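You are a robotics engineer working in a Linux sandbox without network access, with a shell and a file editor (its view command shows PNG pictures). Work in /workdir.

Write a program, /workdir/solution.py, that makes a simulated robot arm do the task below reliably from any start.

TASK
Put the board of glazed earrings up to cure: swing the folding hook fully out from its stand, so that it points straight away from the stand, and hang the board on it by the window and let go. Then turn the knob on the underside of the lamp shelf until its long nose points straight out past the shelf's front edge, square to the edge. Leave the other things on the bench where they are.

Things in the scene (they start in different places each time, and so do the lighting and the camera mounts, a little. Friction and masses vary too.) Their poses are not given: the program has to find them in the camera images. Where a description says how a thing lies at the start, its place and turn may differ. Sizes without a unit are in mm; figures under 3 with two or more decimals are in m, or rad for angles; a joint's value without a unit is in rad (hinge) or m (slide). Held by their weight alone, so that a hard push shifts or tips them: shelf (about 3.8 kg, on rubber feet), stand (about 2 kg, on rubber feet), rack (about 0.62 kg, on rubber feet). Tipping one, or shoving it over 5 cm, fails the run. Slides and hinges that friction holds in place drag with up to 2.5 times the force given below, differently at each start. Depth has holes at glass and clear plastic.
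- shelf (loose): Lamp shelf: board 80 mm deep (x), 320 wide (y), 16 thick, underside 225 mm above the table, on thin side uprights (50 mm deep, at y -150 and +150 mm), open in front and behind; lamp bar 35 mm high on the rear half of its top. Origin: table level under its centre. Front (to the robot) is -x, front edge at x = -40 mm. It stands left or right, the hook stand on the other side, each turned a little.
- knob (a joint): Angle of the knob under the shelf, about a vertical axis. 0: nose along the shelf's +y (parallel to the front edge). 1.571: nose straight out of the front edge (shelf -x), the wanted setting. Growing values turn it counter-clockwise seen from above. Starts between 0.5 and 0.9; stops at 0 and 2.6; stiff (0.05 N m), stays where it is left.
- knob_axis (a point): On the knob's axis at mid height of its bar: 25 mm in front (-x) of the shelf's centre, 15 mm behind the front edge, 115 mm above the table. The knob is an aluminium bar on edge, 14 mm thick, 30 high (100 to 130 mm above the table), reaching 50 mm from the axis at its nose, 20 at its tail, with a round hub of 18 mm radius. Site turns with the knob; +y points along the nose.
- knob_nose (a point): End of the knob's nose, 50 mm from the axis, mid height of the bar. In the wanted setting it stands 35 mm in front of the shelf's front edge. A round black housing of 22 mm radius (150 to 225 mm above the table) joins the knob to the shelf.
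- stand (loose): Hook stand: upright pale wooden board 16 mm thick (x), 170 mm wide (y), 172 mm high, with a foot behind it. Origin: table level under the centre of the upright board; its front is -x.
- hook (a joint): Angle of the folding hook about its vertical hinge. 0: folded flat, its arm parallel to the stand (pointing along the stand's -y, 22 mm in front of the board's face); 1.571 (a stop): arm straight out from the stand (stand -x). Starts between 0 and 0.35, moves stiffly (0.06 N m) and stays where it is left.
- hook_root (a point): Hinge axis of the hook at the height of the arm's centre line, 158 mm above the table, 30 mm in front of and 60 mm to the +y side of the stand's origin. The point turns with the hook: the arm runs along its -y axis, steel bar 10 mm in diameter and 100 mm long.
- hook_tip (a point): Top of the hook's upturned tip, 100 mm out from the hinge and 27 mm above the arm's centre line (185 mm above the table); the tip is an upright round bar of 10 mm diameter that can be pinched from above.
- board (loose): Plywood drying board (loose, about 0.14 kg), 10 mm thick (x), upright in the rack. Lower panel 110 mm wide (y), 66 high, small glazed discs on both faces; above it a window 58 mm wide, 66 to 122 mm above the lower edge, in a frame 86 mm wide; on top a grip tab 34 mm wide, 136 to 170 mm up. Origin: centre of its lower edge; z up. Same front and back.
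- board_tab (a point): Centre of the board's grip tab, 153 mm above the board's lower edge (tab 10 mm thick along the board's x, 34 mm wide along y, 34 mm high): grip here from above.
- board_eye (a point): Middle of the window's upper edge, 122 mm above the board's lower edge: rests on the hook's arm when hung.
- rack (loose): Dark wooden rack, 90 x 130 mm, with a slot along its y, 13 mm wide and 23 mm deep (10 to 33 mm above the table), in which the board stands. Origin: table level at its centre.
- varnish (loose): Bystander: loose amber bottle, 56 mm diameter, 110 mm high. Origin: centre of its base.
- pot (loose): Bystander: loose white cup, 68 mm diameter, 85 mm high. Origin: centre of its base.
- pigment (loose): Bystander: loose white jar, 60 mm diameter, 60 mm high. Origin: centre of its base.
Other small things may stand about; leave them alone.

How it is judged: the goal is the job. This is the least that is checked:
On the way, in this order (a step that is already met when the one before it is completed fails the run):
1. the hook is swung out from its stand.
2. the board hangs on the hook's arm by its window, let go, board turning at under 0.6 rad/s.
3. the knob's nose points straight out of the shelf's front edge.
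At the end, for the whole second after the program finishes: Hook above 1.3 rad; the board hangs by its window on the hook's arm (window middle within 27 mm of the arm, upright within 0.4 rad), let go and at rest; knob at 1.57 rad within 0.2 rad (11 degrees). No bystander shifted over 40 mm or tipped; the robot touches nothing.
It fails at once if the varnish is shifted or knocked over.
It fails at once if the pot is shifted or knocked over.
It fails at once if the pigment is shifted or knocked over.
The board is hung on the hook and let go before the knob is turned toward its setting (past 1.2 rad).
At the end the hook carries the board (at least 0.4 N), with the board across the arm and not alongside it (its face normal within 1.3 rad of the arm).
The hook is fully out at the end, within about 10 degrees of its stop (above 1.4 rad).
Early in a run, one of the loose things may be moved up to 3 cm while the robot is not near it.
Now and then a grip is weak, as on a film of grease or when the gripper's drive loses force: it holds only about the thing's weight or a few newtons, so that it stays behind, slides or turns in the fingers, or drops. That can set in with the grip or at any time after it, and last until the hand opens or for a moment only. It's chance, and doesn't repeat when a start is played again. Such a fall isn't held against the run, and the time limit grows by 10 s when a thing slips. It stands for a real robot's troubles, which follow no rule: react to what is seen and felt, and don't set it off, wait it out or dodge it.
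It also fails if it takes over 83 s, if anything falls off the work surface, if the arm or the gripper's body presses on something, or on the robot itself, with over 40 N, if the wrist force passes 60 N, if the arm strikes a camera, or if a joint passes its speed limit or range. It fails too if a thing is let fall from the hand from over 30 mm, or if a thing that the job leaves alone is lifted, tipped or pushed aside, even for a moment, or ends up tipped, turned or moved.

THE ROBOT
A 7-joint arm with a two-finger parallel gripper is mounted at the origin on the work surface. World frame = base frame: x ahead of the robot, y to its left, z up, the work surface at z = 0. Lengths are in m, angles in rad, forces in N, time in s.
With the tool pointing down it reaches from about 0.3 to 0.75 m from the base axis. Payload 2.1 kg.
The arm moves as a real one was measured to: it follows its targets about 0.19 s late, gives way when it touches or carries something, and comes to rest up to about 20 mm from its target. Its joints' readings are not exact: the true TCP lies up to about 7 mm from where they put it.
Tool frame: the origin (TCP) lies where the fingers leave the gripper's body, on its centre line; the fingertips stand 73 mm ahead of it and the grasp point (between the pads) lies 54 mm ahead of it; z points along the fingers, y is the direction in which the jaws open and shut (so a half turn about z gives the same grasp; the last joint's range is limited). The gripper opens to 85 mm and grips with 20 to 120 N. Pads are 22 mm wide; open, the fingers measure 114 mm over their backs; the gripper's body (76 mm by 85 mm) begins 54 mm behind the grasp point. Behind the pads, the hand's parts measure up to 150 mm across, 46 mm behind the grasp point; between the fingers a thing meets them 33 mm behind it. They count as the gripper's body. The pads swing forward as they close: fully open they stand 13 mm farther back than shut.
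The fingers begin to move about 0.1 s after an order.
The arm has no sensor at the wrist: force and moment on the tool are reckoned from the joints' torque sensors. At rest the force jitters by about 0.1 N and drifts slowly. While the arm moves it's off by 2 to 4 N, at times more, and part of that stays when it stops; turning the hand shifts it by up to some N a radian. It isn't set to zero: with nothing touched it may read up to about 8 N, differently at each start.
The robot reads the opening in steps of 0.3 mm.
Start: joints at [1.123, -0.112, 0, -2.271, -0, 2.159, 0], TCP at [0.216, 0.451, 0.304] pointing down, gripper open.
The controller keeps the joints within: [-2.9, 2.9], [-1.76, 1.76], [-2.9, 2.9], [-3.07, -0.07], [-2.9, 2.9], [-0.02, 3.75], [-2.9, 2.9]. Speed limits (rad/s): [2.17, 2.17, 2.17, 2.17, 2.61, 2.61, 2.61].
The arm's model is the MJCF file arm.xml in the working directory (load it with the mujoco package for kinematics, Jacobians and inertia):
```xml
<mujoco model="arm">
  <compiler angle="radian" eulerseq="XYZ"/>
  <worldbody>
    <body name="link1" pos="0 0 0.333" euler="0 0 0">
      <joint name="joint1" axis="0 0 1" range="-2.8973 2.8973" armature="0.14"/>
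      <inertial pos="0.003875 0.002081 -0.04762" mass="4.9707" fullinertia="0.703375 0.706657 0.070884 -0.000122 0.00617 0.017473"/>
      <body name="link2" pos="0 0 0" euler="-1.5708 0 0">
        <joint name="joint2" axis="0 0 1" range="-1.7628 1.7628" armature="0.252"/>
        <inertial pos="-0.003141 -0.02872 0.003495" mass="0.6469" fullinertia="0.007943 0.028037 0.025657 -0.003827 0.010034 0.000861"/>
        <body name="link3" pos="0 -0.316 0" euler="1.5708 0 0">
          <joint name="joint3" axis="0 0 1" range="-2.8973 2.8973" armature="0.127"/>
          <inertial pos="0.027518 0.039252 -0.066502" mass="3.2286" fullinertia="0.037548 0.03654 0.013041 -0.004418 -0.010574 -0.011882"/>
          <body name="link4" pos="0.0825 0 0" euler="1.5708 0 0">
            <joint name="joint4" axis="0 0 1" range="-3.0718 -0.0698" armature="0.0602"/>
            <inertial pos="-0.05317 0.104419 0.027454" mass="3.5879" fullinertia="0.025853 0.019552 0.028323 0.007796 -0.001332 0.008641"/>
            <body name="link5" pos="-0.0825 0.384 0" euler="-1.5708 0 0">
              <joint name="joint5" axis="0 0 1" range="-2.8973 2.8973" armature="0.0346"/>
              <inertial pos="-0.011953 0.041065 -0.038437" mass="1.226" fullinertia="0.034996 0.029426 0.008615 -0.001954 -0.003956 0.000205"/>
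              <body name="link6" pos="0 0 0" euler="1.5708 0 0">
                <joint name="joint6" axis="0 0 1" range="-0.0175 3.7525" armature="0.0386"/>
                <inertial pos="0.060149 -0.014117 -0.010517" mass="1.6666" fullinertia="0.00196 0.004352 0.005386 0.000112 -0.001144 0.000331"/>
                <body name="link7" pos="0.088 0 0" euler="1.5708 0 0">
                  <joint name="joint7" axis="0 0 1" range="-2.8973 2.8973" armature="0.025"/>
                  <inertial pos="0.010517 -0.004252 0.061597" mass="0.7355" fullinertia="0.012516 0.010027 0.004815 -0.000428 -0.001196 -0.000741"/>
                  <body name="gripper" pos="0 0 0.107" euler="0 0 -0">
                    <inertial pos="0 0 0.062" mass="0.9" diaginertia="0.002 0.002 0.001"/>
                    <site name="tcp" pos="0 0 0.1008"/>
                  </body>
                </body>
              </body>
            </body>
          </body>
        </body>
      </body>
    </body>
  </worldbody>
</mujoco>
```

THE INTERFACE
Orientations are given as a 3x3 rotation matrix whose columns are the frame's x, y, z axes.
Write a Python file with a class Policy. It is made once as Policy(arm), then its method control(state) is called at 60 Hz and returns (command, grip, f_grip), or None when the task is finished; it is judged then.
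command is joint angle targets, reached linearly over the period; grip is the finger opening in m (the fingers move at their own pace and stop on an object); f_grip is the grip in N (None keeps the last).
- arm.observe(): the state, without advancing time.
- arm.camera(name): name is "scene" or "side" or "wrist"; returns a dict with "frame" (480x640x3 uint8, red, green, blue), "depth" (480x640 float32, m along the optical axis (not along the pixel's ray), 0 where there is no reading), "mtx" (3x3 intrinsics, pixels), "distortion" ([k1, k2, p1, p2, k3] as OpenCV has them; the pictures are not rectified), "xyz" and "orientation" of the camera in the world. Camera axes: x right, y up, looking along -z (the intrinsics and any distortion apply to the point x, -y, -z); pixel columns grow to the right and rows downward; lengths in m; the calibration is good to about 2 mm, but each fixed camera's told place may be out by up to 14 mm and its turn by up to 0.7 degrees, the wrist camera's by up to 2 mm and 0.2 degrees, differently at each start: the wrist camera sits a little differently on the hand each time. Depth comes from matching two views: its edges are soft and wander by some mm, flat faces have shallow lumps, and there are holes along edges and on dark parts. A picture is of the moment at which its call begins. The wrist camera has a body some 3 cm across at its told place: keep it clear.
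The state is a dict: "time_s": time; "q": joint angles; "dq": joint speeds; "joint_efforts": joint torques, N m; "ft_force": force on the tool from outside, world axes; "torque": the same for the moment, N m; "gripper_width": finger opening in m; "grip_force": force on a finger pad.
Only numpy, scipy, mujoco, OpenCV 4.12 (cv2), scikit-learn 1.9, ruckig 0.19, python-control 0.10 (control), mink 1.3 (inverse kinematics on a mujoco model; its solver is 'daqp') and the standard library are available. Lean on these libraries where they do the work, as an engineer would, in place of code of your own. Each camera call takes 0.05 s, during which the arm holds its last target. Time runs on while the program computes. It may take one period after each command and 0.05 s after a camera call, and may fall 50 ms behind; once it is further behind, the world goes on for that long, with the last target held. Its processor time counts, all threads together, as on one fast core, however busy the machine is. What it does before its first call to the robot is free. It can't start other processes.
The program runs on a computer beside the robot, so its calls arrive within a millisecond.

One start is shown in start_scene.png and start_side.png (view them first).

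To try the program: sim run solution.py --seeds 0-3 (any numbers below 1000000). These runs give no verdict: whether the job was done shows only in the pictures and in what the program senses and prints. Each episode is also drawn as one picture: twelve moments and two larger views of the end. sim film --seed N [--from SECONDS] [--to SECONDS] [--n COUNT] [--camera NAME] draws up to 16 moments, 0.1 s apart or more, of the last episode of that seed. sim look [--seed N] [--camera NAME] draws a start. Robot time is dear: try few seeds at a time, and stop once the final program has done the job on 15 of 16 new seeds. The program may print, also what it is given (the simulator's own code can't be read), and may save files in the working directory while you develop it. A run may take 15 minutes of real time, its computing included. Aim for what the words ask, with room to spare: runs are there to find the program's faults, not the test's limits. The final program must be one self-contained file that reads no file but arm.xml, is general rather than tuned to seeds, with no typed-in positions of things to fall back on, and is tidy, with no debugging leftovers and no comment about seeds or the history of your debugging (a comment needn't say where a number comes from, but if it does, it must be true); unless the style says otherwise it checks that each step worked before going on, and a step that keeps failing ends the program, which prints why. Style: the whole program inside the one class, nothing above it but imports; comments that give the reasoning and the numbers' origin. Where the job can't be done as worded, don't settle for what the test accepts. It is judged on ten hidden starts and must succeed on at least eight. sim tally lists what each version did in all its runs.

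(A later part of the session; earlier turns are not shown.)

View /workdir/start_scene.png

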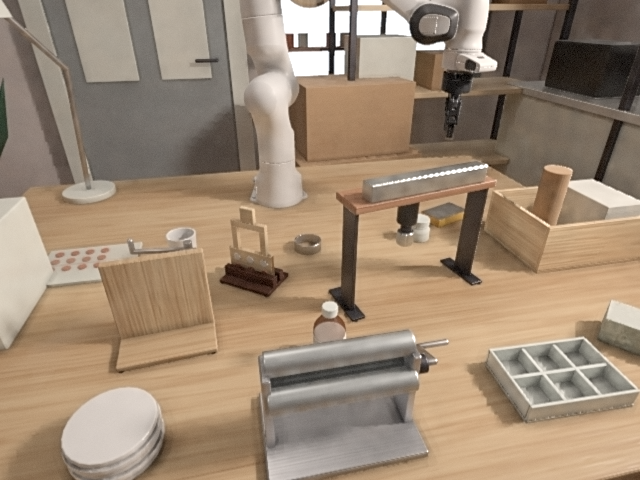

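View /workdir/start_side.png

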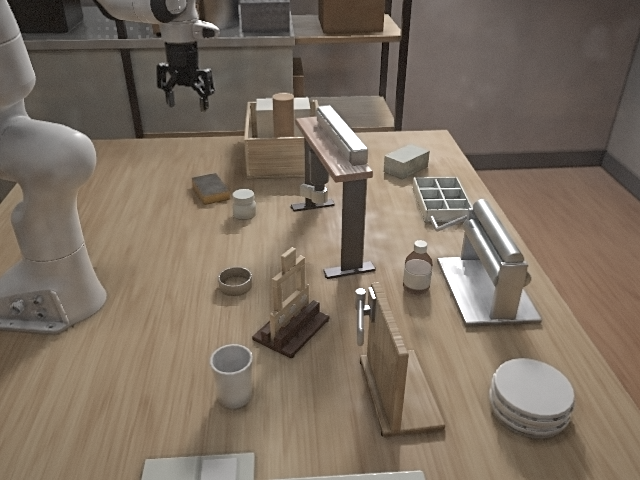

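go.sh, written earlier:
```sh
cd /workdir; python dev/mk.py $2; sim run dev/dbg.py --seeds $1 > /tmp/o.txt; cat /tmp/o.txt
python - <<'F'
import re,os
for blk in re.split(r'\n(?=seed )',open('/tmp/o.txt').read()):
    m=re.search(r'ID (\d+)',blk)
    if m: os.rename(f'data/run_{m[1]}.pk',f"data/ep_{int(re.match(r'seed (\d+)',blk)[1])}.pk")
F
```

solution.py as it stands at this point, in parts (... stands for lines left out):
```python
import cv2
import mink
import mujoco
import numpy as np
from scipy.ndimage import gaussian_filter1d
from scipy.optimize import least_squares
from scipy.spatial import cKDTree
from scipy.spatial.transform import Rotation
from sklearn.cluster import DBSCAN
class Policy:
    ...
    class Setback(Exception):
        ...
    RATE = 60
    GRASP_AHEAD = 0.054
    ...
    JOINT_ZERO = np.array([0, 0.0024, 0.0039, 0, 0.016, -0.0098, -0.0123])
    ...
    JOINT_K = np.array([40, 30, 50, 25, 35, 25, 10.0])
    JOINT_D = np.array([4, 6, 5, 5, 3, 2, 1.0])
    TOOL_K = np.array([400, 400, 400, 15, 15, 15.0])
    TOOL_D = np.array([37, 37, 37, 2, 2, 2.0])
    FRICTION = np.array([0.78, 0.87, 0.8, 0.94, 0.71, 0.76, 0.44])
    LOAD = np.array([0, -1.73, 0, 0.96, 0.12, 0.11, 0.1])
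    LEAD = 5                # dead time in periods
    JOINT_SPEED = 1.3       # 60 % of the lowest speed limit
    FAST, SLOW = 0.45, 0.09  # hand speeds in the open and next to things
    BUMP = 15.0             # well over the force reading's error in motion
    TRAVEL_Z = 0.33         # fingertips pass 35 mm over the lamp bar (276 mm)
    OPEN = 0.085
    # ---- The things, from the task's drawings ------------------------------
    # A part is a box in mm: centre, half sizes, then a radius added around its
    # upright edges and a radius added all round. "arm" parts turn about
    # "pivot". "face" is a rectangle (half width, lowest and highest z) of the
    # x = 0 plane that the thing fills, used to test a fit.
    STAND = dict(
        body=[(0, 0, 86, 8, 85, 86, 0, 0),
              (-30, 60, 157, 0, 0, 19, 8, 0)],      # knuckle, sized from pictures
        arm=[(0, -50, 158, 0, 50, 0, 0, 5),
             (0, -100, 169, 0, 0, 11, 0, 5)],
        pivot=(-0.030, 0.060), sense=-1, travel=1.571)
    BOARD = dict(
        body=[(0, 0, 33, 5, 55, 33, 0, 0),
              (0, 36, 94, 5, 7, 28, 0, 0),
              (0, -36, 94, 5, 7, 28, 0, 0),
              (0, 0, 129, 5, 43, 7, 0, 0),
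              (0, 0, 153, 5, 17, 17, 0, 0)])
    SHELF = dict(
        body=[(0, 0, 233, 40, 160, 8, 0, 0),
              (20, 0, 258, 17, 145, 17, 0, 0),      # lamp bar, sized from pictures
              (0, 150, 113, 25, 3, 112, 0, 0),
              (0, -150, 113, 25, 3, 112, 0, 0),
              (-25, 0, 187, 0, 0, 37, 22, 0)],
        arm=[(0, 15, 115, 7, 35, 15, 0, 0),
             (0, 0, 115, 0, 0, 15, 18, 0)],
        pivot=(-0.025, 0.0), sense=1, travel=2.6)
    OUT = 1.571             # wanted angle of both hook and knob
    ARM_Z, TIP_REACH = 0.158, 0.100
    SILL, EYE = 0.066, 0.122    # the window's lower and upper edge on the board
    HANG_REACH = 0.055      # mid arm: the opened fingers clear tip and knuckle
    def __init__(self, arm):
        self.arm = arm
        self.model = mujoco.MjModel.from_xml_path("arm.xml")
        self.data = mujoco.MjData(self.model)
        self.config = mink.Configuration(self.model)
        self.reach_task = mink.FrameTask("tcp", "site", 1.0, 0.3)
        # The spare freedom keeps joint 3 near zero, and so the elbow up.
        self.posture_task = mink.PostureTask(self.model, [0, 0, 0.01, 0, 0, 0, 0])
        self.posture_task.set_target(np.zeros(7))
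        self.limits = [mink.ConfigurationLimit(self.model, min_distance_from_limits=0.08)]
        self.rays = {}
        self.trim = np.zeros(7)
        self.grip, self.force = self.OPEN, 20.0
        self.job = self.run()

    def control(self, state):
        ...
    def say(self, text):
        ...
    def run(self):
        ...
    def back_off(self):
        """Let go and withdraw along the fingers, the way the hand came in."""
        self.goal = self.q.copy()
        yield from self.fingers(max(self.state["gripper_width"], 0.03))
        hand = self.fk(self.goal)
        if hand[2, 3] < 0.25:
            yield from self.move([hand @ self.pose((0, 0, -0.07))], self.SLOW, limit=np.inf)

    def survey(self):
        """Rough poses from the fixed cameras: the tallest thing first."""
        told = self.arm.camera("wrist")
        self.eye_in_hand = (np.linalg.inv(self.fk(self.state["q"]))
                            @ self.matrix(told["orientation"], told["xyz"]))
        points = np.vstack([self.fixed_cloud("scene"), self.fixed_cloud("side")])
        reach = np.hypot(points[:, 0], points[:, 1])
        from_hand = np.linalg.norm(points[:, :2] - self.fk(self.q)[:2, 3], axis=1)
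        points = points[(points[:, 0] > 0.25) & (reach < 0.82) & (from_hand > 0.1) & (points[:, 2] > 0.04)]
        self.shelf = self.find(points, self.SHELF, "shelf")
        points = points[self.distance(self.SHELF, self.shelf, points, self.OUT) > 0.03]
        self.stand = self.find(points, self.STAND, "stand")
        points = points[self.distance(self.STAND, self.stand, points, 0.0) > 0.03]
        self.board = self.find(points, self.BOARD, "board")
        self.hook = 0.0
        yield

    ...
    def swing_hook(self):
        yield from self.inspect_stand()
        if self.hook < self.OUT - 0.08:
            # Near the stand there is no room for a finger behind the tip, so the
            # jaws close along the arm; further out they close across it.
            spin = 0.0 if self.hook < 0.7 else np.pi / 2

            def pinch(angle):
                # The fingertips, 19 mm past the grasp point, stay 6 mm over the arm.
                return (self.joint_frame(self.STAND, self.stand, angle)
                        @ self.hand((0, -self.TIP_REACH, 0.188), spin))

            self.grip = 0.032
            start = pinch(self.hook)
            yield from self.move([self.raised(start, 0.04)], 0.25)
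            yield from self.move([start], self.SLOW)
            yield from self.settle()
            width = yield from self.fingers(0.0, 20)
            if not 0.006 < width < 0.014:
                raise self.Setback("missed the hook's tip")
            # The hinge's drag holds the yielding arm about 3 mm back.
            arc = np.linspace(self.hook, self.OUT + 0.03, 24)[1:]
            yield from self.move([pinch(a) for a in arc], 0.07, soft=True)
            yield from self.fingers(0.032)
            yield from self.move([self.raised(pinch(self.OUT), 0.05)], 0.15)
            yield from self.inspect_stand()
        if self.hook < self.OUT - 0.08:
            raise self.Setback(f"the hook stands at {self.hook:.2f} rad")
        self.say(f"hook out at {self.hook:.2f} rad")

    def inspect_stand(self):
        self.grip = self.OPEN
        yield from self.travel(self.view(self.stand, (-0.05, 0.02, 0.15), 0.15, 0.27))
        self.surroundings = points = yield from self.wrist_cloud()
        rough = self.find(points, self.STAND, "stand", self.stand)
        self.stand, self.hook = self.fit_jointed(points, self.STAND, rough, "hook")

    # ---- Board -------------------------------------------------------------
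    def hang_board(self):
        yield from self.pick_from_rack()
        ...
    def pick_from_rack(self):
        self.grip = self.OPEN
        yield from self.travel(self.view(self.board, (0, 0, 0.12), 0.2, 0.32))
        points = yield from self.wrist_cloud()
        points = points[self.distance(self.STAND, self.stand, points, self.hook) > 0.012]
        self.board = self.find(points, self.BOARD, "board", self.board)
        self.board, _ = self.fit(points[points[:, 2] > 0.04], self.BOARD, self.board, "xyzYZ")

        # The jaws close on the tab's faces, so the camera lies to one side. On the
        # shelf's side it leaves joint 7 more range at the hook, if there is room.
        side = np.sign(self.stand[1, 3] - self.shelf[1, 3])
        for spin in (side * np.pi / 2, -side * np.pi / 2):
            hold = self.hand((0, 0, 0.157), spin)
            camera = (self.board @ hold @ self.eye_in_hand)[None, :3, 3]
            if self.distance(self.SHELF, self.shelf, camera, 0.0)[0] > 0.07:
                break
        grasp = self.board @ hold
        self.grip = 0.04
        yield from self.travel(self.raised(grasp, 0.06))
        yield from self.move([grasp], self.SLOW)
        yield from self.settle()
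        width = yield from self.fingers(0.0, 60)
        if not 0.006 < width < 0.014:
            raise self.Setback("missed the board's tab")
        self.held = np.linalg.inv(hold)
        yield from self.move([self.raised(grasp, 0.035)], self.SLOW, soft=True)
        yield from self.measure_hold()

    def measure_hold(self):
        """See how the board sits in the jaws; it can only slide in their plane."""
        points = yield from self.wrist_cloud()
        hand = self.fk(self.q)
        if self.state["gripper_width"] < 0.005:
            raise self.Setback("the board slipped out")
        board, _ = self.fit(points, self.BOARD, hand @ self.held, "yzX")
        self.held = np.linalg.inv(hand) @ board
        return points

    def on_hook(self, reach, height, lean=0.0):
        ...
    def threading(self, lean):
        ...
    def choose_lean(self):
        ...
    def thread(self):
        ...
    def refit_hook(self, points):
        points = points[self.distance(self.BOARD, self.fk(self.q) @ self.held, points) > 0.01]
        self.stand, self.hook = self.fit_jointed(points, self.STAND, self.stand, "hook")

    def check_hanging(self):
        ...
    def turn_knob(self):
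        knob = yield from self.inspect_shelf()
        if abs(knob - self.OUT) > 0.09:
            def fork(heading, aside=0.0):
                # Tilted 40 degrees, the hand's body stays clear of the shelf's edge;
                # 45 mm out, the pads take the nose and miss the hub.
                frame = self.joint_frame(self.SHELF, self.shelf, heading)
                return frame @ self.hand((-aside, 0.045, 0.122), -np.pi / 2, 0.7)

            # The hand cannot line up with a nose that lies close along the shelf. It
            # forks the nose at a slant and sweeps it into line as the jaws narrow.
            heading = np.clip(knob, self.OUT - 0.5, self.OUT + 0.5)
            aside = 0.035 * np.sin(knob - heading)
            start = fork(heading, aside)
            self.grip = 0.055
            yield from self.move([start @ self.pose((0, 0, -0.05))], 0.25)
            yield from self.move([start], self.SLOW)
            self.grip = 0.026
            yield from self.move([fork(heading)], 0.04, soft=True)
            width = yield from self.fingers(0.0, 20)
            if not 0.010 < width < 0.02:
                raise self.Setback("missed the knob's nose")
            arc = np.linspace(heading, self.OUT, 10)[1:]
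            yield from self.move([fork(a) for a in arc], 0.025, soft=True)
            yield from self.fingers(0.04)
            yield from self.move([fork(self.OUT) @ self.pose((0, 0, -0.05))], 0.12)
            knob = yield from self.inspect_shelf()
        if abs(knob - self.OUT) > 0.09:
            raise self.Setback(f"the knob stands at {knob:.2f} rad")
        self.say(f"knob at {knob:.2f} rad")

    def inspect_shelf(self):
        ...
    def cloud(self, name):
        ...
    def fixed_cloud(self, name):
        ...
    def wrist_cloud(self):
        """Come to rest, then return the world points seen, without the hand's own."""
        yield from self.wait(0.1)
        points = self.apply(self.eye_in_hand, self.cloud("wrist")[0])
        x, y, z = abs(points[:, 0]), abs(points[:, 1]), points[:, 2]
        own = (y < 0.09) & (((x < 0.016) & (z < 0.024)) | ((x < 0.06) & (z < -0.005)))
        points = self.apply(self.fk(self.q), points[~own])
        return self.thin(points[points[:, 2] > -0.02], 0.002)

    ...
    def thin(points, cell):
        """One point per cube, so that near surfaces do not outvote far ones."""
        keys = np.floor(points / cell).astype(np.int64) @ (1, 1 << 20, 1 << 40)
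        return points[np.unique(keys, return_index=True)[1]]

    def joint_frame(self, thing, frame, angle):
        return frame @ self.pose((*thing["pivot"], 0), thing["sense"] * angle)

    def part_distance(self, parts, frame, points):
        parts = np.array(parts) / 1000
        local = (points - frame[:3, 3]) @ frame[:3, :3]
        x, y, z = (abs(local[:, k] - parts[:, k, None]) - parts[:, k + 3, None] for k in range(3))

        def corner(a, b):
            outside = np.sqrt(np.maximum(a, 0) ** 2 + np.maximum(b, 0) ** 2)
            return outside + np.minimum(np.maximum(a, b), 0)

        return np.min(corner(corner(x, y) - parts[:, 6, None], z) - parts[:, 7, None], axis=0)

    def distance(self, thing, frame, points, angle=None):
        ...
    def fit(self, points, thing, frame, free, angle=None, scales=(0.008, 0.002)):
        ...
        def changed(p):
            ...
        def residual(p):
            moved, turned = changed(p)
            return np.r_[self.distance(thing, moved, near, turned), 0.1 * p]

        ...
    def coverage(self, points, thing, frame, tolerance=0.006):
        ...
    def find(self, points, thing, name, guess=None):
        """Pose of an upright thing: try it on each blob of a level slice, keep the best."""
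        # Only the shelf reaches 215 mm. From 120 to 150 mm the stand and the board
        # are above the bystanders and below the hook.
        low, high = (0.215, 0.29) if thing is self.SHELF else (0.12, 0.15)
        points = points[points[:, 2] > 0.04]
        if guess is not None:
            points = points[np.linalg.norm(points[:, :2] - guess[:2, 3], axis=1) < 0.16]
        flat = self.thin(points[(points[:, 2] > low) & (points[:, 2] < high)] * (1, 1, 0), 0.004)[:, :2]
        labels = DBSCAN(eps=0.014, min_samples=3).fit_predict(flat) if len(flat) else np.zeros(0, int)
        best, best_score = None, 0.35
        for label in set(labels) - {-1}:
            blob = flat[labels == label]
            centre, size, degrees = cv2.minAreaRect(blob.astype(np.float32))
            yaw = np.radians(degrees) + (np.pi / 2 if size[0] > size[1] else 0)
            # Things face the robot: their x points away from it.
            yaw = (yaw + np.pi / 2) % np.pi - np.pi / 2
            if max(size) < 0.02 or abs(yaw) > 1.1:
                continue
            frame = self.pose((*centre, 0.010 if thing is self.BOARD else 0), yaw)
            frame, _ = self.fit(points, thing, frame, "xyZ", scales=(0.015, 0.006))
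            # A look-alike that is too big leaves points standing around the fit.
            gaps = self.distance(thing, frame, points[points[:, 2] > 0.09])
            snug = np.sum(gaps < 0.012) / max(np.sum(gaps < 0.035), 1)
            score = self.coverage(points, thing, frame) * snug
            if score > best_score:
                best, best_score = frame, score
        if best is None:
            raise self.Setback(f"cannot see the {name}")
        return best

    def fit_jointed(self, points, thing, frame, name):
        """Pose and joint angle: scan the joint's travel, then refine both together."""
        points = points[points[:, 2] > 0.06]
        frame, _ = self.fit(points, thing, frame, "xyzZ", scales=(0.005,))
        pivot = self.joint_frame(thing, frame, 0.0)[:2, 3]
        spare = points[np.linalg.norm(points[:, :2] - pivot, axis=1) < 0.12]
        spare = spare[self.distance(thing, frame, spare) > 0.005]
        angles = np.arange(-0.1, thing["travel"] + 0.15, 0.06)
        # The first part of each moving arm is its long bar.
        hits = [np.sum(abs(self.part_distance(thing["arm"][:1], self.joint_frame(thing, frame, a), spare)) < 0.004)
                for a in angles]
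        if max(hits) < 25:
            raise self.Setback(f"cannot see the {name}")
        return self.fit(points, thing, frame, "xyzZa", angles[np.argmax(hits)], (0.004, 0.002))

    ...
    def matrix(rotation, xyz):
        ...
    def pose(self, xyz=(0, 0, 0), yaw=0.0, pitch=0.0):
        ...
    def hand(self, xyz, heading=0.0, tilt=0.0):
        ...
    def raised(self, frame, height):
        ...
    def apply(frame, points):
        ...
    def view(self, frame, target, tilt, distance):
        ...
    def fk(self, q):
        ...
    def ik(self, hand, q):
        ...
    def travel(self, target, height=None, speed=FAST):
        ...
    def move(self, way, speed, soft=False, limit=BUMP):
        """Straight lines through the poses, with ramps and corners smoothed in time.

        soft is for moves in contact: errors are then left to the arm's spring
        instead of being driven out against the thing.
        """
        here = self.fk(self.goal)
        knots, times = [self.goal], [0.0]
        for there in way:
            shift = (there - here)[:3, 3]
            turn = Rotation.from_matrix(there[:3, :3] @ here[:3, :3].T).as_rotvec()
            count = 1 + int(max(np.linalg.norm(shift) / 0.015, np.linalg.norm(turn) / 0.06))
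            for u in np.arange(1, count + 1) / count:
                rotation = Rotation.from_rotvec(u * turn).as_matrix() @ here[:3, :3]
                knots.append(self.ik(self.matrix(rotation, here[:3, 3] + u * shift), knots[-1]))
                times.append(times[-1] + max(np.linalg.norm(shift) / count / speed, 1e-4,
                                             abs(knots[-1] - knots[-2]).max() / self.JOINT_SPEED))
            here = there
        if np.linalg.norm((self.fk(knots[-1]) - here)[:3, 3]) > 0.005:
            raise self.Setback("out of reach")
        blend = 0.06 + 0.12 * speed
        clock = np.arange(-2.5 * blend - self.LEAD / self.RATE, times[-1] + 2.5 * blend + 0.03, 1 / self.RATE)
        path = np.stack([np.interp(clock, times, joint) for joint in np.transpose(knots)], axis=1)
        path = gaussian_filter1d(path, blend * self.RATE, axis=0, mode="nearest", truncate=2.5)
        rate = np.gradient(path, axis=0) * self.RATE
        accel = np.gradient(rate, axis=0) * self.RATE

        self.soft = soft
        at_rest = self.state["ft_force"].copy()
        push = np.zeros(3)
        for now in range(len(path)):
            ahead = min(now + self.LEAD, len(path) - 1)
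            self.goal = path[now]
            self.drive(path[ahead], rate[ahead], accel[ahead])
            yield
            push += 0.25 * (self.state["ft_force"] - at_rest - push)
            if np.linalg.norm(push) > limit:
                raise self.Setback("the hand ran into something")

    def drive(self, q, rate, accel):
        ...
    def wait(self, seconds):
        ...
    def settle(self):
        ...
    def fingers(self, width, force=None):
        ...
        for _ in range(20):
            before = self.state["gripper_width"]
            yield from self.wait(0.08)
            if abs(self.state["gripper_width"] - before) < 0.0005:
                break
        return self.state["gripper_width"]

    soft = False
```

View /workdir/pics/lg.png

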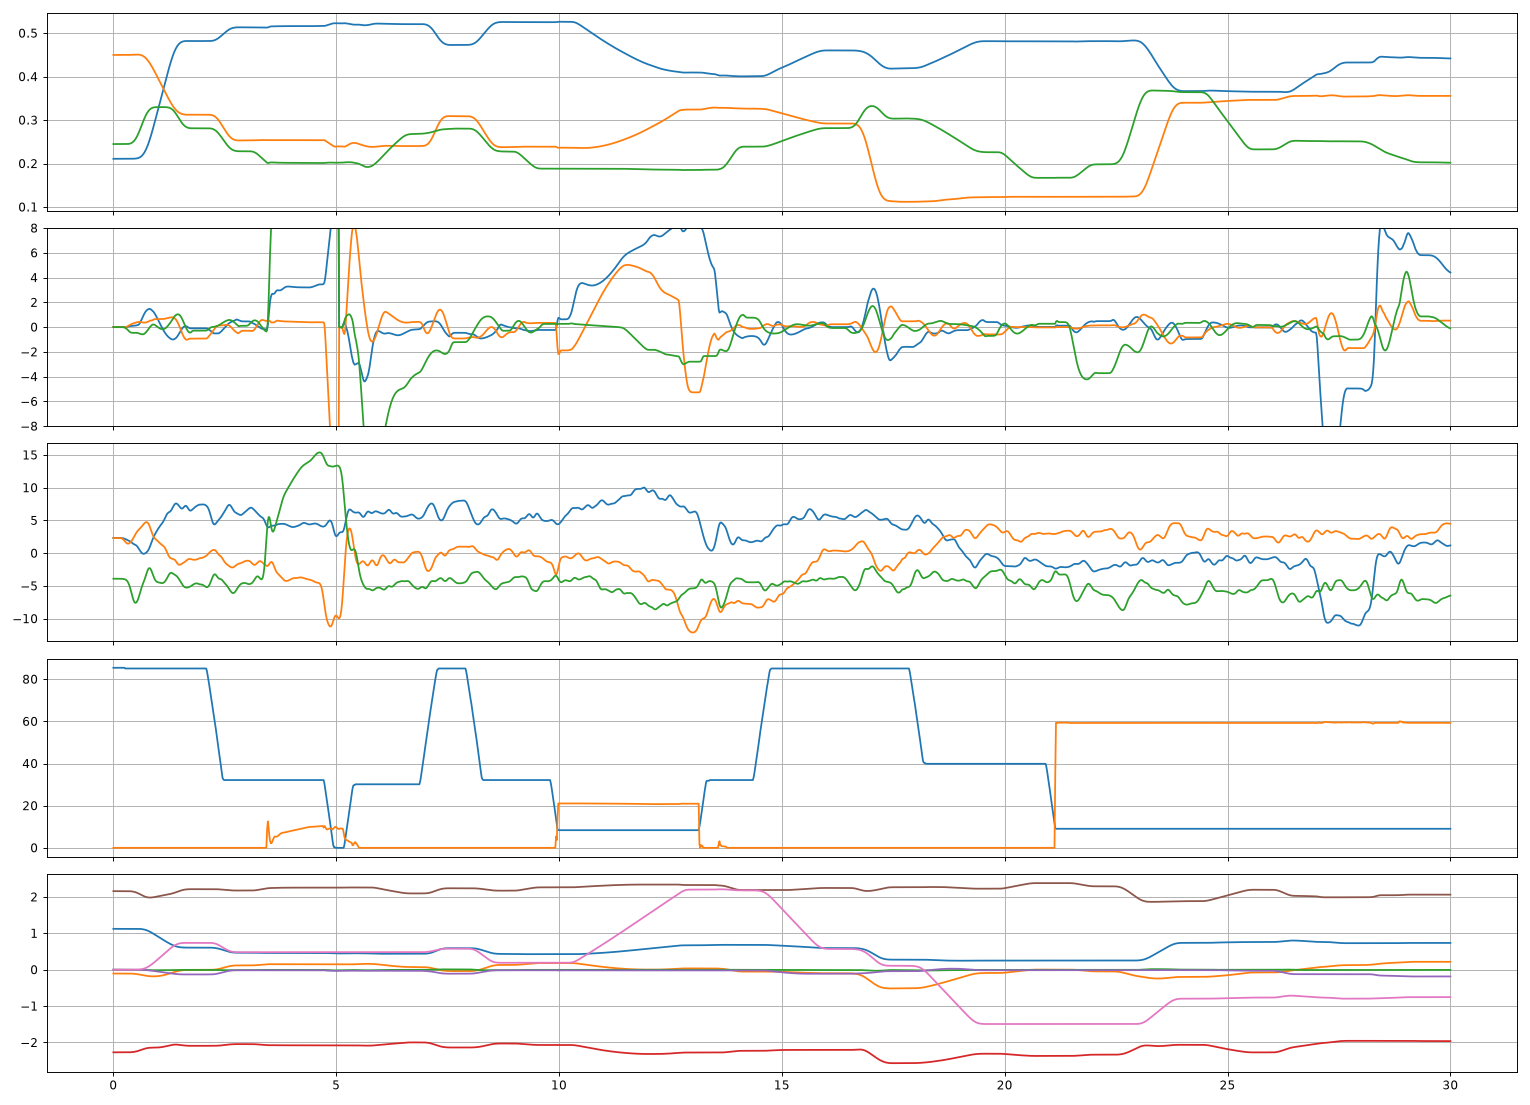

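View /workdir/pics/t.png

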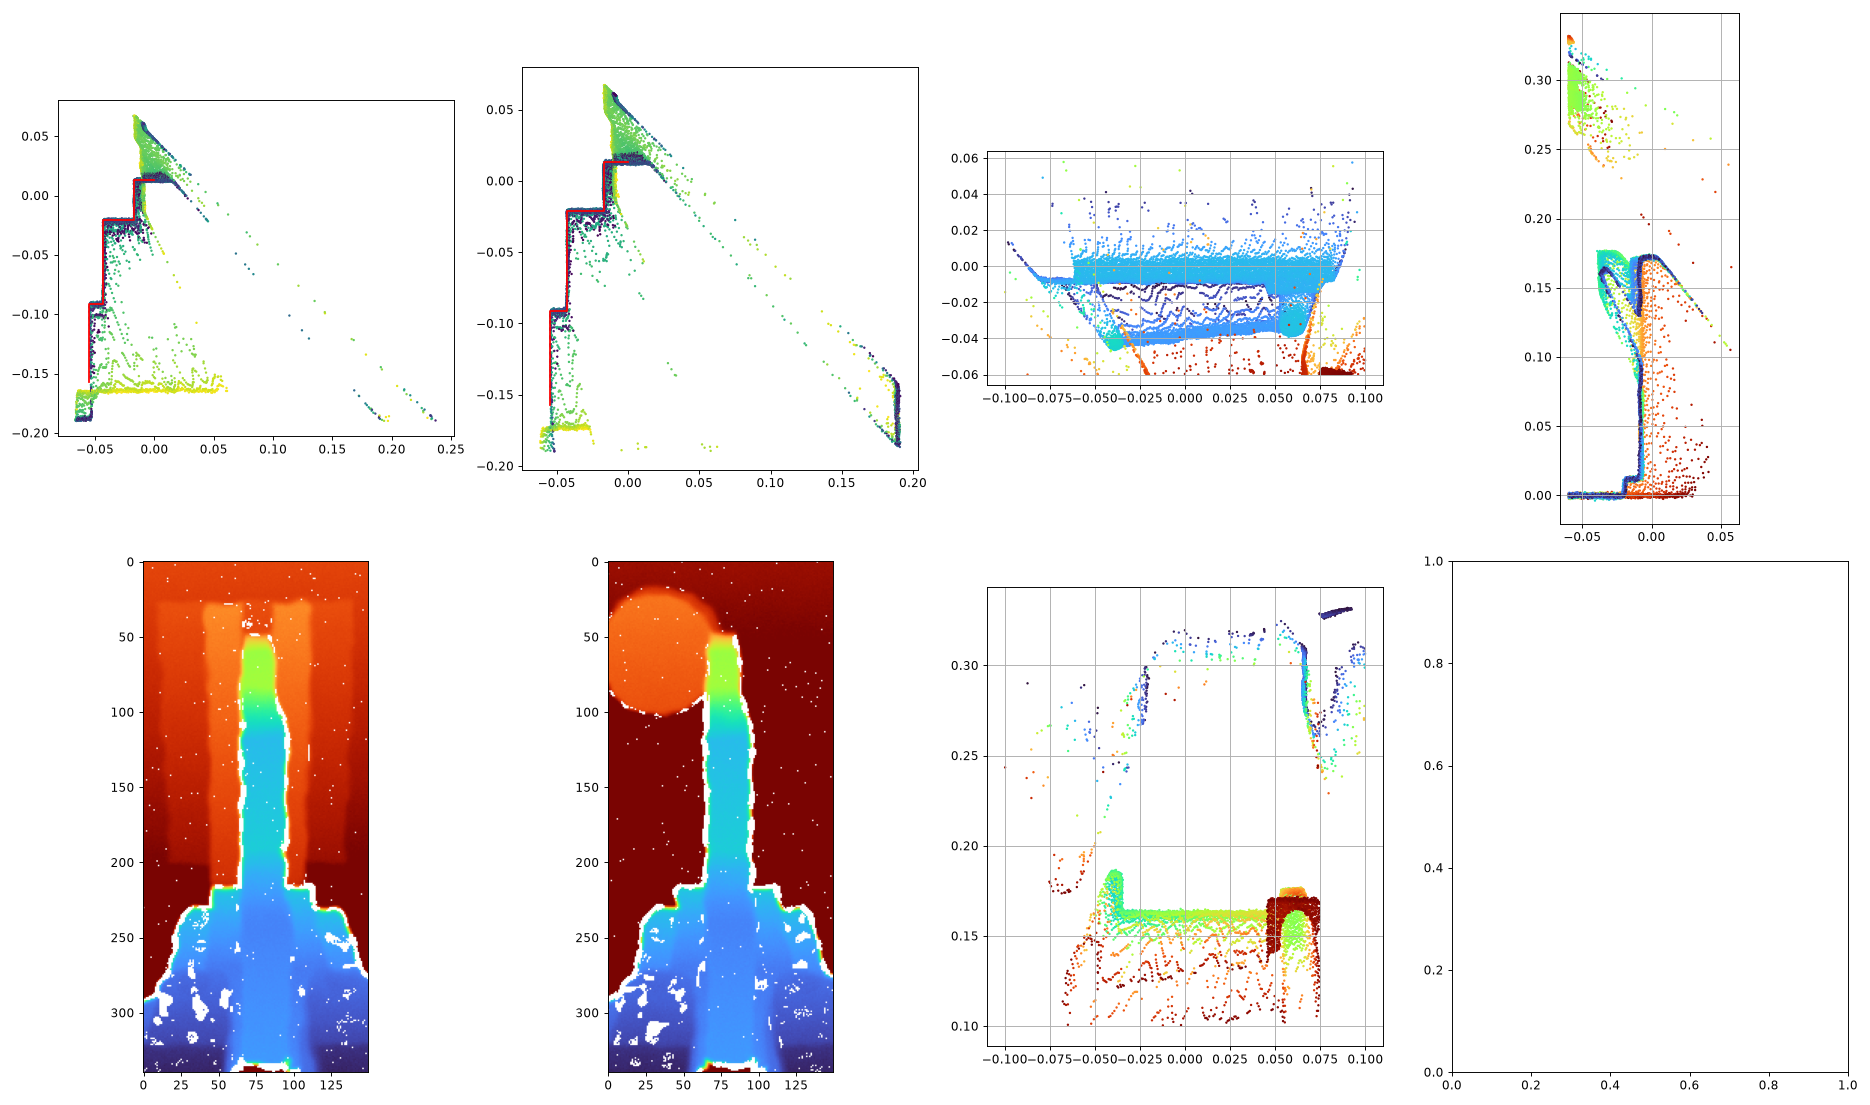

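```bash
cd /workdir; sim film --seed 0 --from 1.6 --to 5.6 --n 16 --camera scene
```

```text
picture: /workdir/pics/part_0_0.png
```

View /workdir/pics/part_0_0.png

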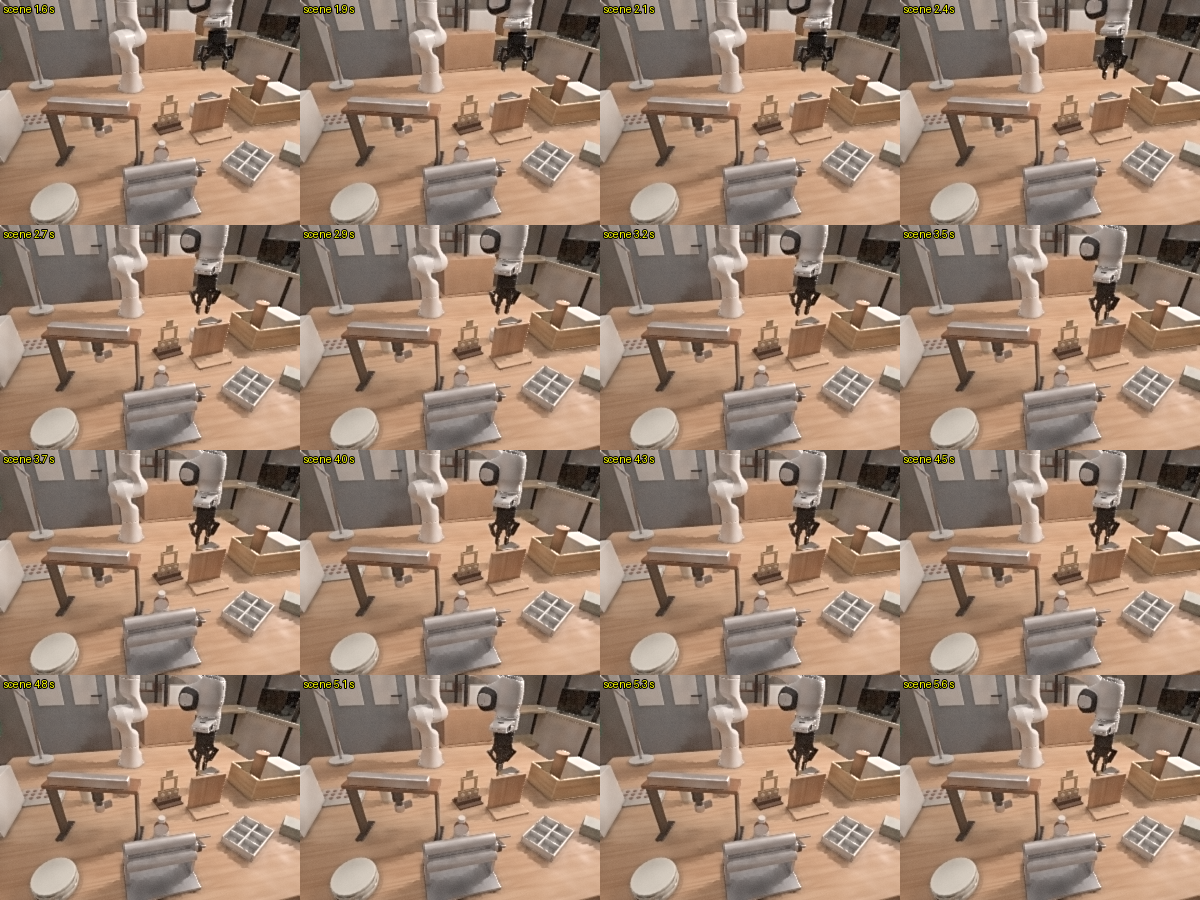

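```bash
cd /workdir; python - <<'E'
s=open('solution.py').read()
def R(a,b):
    global s
    assert s.count(a)==1,(s.count(a),a)
    s=s.replace(a,b)
R('''              (-30, 60, 157, 0, 0, 19, 8, 0)],      # knuckle, sized from pictures''',
'''              (-12, 60, 156, 4, 15, 16, 0, 0),      # hinge plate and knuckle,
              (-30, 60, 158, 0, 0, 18, 8, 0)],      # sized from depth pictures''')
a=s.index('    def part_distance(');b=s.index('    def fit(')
s=s[:a]+'''    def part_distance(self, parts, frame, points, eye=None):
        """Signed distance from the nearest part. Given the camera's place, only the
        faces of boxes that it can see count, so that a thin board's near face
        cannot be mistaken for its far one."""
        parts = np.array(parts) / 1000
        centre, half = parts[:, :3].T[..., None], parts[:, 3:6].T[..., None]
        local = ((points - frame[:3, 3]) @ frame[:3, :3]).T[:, None] - centre
        beyond = abs(local) - half

        def corner(a, b):
            outside = np.sqrt(np.maximum(a, 0) ** 2 + np.maximum(b, 0) ** 2)
            return outside + np.minimum(np.maximum(a, b), 0)

        gap = corner(corner(*beyond[:2]) - parts[:, 6, None], beyond[2]) - parts[:, 7, None]
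        if eye is not None:
            eye = ((eye - frame[:3, 3]) @ frame[:3, :3])[:, None, None] - centre
            outside = np.maximum(beyond, 0) ** 2
            to_face = (local - np.sign(eye) * half) ** 2 + outside.sum(axis=0) - outside
            to_face = np.sqrt(np.where(abs(eye) > half, abs(to_face), 1).min(axis=0))
            gap = np.where(parts[:, 6:].any(axis=1)[:, None], gap, to_face)
        return gap.min(axis=0)

    def distance(self, thing, frame, points, angle=None, eye=None):
        """Distance of points from a thing; its moving arm counts if given an angle."""
        gap = self.part_distance(thing["body"], frame, points, eye)
        if angle is None:
            return gap
        arm = self.joint_frame(thing, frame, angle)
        return np.minimum(gap, self.part_distance(thing["arm"], arm, points, eye))

'''+s[b:]
R("self.distance(thing, moved, near, turned)","self.distance(thing, moved, near, turned, self.eye)")
R('''        points = self.apply(self.fk(self.q), points[~own])
''','''        hand = self.fk(self.q)
        self.eye = (hand @ self.eye_in_hand)[:3, 3]
        points = self.apply(hand, points[~own])
''')
R("        self.rays = {}\n","        self.rays = {}\n        self.eye = None             # where the latest wrist picture was taken from\n        self.soft = False\n")
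R("\n    soft = False\n","")
R("best, best_score = None, 0.35","best, best_score = None, 0.45 if thing is self.SHELF else 0.72")
R('''            self.grip = 0.032
            start = pinch(self.hook)
            yield from self.move([self.raised(start, 0.04)], 0.25)
            yield from self.move([start], self.SLOW)
''','''            def measure(points):
                self.measure_stand(points)
                return pinch(self.hook)

            yield from self.close_in(pinch(self.hook), measure, 0.032)
''')
R('''        self.surroundings = points = yield from self.wrist_cloud()
        rough = self.find(points, self.STAND, "stand", self.stand)
        self.stand, self.hook = self.fit_jointed(points, self.STAND, rough, "hook")
''','''        self.surroundings = points = yield from self.wrist_cloud()
        self.stand = self.find(points, self.STAND, "stand", self.stand)
        self.measure_stand(points)

    def measure_stand(self, points):
        self.stand, self.hook = self.fit_jointed(points, self.STAND, self.stand, "hook")
''')
R('''    def survey(self):''','''    def close_in(self, grasp, measure, opening):
        """Hover short of a grasp until two pictures agree on it, as the thing may
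        have been moved meanwhile, and then go in. Returns the grasp as last seen."""
        back = self.pose((0, 0, -0.045))
        for _ in range(4):
            yield from self.travel(grasp @ back, speed=0.3)
            before, grasp = grasp, measure((yield from self.wrist_cloud()))
            if np.linalg.norm((grasp - before)[:3, 3]) < 0.004:
                break
        else:
            raise self.Setback("pictures of it do not agree")
        self.grip = opening
        yield from self.wait(0.1)
        yield from self.move([grasp @ self.pose((0, 0, -0.035)), grasp], self.SLOW)
        yield from self.settle()
        return grasp

    def survey(self):''')
R('''            yield from self.settle()
            width = yield from self.fingers(0.0, 20)
            if not 0.006''','''            width = yield from self.fingers(0.0, 20)
            if not 0.006''')
R('''        grasp = self.board @ hold
        self.grip = 0.04
        yield from self.travel(self.raised(grasp, 0.06))
        yield from self.move([grasp], self.SLOW)
        yield from self.settle()
''','''
        def measure(points):
            self.board, _ = self.fit(points[points[:, 2] > 0.04], self.BOARD, self.board, "xyzZ")
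            return self.board @ hold

        grasp = yield from self.close_in(self.board @ hold, measure, 0.04)
''')
R('''hand @ self.held, "yzX")''','''hand @ self.held, "xyzX")''')
R('''        self.stand, self.hook = self.fit_jointed(points, self.STAND, self.stand, "hook")

    def check''','''        self.measure_stand(points)

    def check''')
R('''"xyzZ", scales=(0.005,))''','''"xyzZ", scales=(0.012, 0.004))''')
R('''            if np.linalg.norm(push) > limit:
''','''            # Slow free moves track within 2 mm, so lagging shows a touch sooner than force.
            lag = np.linalg.norm((self.fk(self.q) - self.fk(self.goal))[:3, 3])
            if np.linalg.norm(push) > limit or (guarded and lag > 0.007):
''')
R('''        push = np.zeros(3)
''','''        push = np.zeros(3)
        guarded = not soft and speed <= self.SLOW and np.isfinite(limit)
''')
open('solution.py','w').write(s)
E
cat > dev/replay.py <<'E'
import sys;sys.path.insert(0,'.')
from solution import *
import pickle
def load(seed):
    ev,log=pickle.load(open(f'data/ep_{seed}.pk','rb'));sh=[e for e in ev if e[0]=='shot' and e[2]=='wrist']
    class A:
        def camera(s,n): return s.c
    p=Policy(A());p.eye_in_hand=np.linalg.inv(p.fk(sh[0][4]))@p.matrix(sh[0][3]['orientation'],sh[0][3]['xyz']);p.wait=lambda t:iter(())
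    def pts(i):
        p.arm.c=sh[i][3];p.q=sh[i][4]+p.JOINT_ZERO
        try: next(p.wrist_cloud())
        except StopIteration as e: return e.value
    return p,pts,ev,sh
def show(T,a=None): print((T[:3,3]*1e3).round(1),Rotation.from_matrix(T[:3,:3]).as_euler('ZYX').round(3),a)
if __name__=='__main__':
    p,pts,ev,sh=load(0);p.stand=p.pose((.55,.29,0))
    for i in (1,2,3):
        P=pts(i);p.stand=p.find(P,p.STAND,'s',p.stand);p.measure_stand(P);show(p.stand,p.hook)
    for i in (5,6,7):
        P=pts(i);H=p.fk(p.q);hold=p.hand((0,0,.157),np.pi/2)
        for dz in (0,.01,.02):
            B,_=p.fit(P,p.BOARD,H@np.linalg.inv(hold)@p.pose((0,0,dz)),'xyzX');show(hold@np.linalg.inv(H)@B)
        if i>5: p.measure_stand(P);show(p.stand,p.hook)
E
python dev/replay.py && bash dev/go.sh 0
```

```text
[5.496e+02 2.973e+02 1.000e-01] [0.089 0.    0.   ] 0.10195855789510531
[5.523e+02 2.800e+02 2.000e-01] [0.091 0.    0.   ] 0.02233691925757924
[ 5.500e+02  2.802e+02 -1.000e-01] [0.079 0.    0.   ] 1.5679106719129412
[-4.7 12.8  3.5] [-0.     0.     0.089] None
[-0.7 13.2  3.5] [-0.    0.    0.09] None
[-5.8  1.7 14. ] [-0.    0.    0.01] None
[-1.5  1.1  0.2] [-0.     0.     0.006] None
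[-1.2  7.2 15.4] [0.    0.    0.047] None
[-5.6  2.2 14. ] [0.    0.    0.013] None
[546.9 279.9   0. ] [0.078 0.    0.   ] 1.553381504969002
[-0.5  0.9 -0. ] [0.    0.    0.003] None
[-1.7  9.4 15.9] [0.    0.    0.061] None
[-5.7  2.1 14.1] [0.    0.    0.012] None
[5.466e+02 2.790e+02 1.000e-01] [0.078 0.    0.   ] 1.5705410893410063
seed 0: ran (46.86 s, 0.57 s of it while the program computed)
  peaks (forces smoothed over 0.04 s; joint_speed as a share of its limit): {'wrist_N': 12.8, 'joint_speed': 0.6}
  printed:
          1.9 STAND xyzZa [5.497e+02 2.969e+02 1.000e-01] [0.089 0.    0.   ] 0.107 moved [-0.   4.2 -0. ] cov 0.78
          3.0 STAND xyzZa [550.1 296.9  -0. ] [0.086 0.    0.   ] 0.107 moved [-0.1  5.   0.1] cov 0.63
      3.9 s  swing the hook out: the hand ran into something
          6.3 STAND xyzZa [5.522e+02 2.799e+02 1.000e-01] [0.09 0.   0.  ] 0.072 moved [-0.   3.3  0. ] cov 0.81
          7.4 STAND xyzZa [552.9 279.9  -0. ] [0.085 0.    0.   ] 0.073 moved [-0.   5.1  0. ] cov 0.67
          14.8 STAND xyzZa [5.519e+02 2.808e+02 1.000e-01] [0.081 0.    0.   ] 1.565 moved [ 0.1 -0.4  0. ] cov 0.87
     14.8 s  hook out at 1.56 rad
          16.3 BOARD xyzYZ [480.6 124.4   9.9] [ 0.186  0.002 -0.   ] None moved [-0.2  0.9 -0.1] cov 1.0
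          18.3 BOARD xyzZ [476.4 123.2  10. ] [0.24  0.002 0.   ] None moved [-4.4 -0.3  0.1] cov 0.3
          19.1 BOARD xyzZ [476.4 123.   10. ] [0.227 0.002 0.   ] None moved [ 0.  -0.2 -0. ] cov 0.3
          21.6 BOARD xyzX [468.4 145.4  49. ] [0.226 0.007 0.163] None moved [-2.3 22.9  7.2] cov 0.24
          23.5 BOARD xyzX [391.5 303.5 192.8] [ 0.088 -0.001 -0.16 ] None moved [  0.7 -24.4  -3.5] cov 0.41
          23.5 STAND xyzZa [ 5.487e+02  2.792e+02 -1.000e-01] [0.081 0.    0.   ] 1.575 moved [ 0.   0.1 -0.1] cov 0.81
          25.1 BOARD xyzX [385.8 327.7  76.2] [ 0.078 -0.     0.011] None moved [ 0.1  1.8 -0.1] cov 0.35
          25.1 STAND xyzZa [ 5.484e+02  2.789e+02 -2.000e-01] [0.078 0.    0.   ] 1.568 moved [-0. -0.  1.] cov 0.81
          26.8 BOARD xyzX [459.3 330.1  75.6] [ 0.081 -0.001 -0.015] None moved [-0.2 -2.2 -0.1] cov 0.49
          31.5 BOARD xyzXYZ [461.8 333.4  41.1] [ 0.309 -0.001  0.008] None moved [ 2.8  1.8 -1.1] cov 1.0
     31.5 s  board hangs 52 mm out, -0 mm off centre
          33.8 SHELF xyzZa [ 632.4 -197.5    1.3] [-0.317  0.     0.   ] 0.716 moved [ 0.  -0.   0.2] cov 0.38
          42.5 SHELF xyzZa [ 632.3 -197.2    1.3] [-0.315  0.     0.   ] 1.405 moved [0.  0.  0.2] cov 0.38
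     42.5 s  turn the knob: the knob stands at 1.41 rad
     44.6 s  turn the knob: out of reach
     44.9 s  turn the knob: out of reach
     45.1 s  turn the knob: out of reach
     45.4 s  giving up: could not turn the knob
    ID 1799223159509111490
seed 0 drawn, picture: /workdir/pics/film_35_0.png
1 run
```

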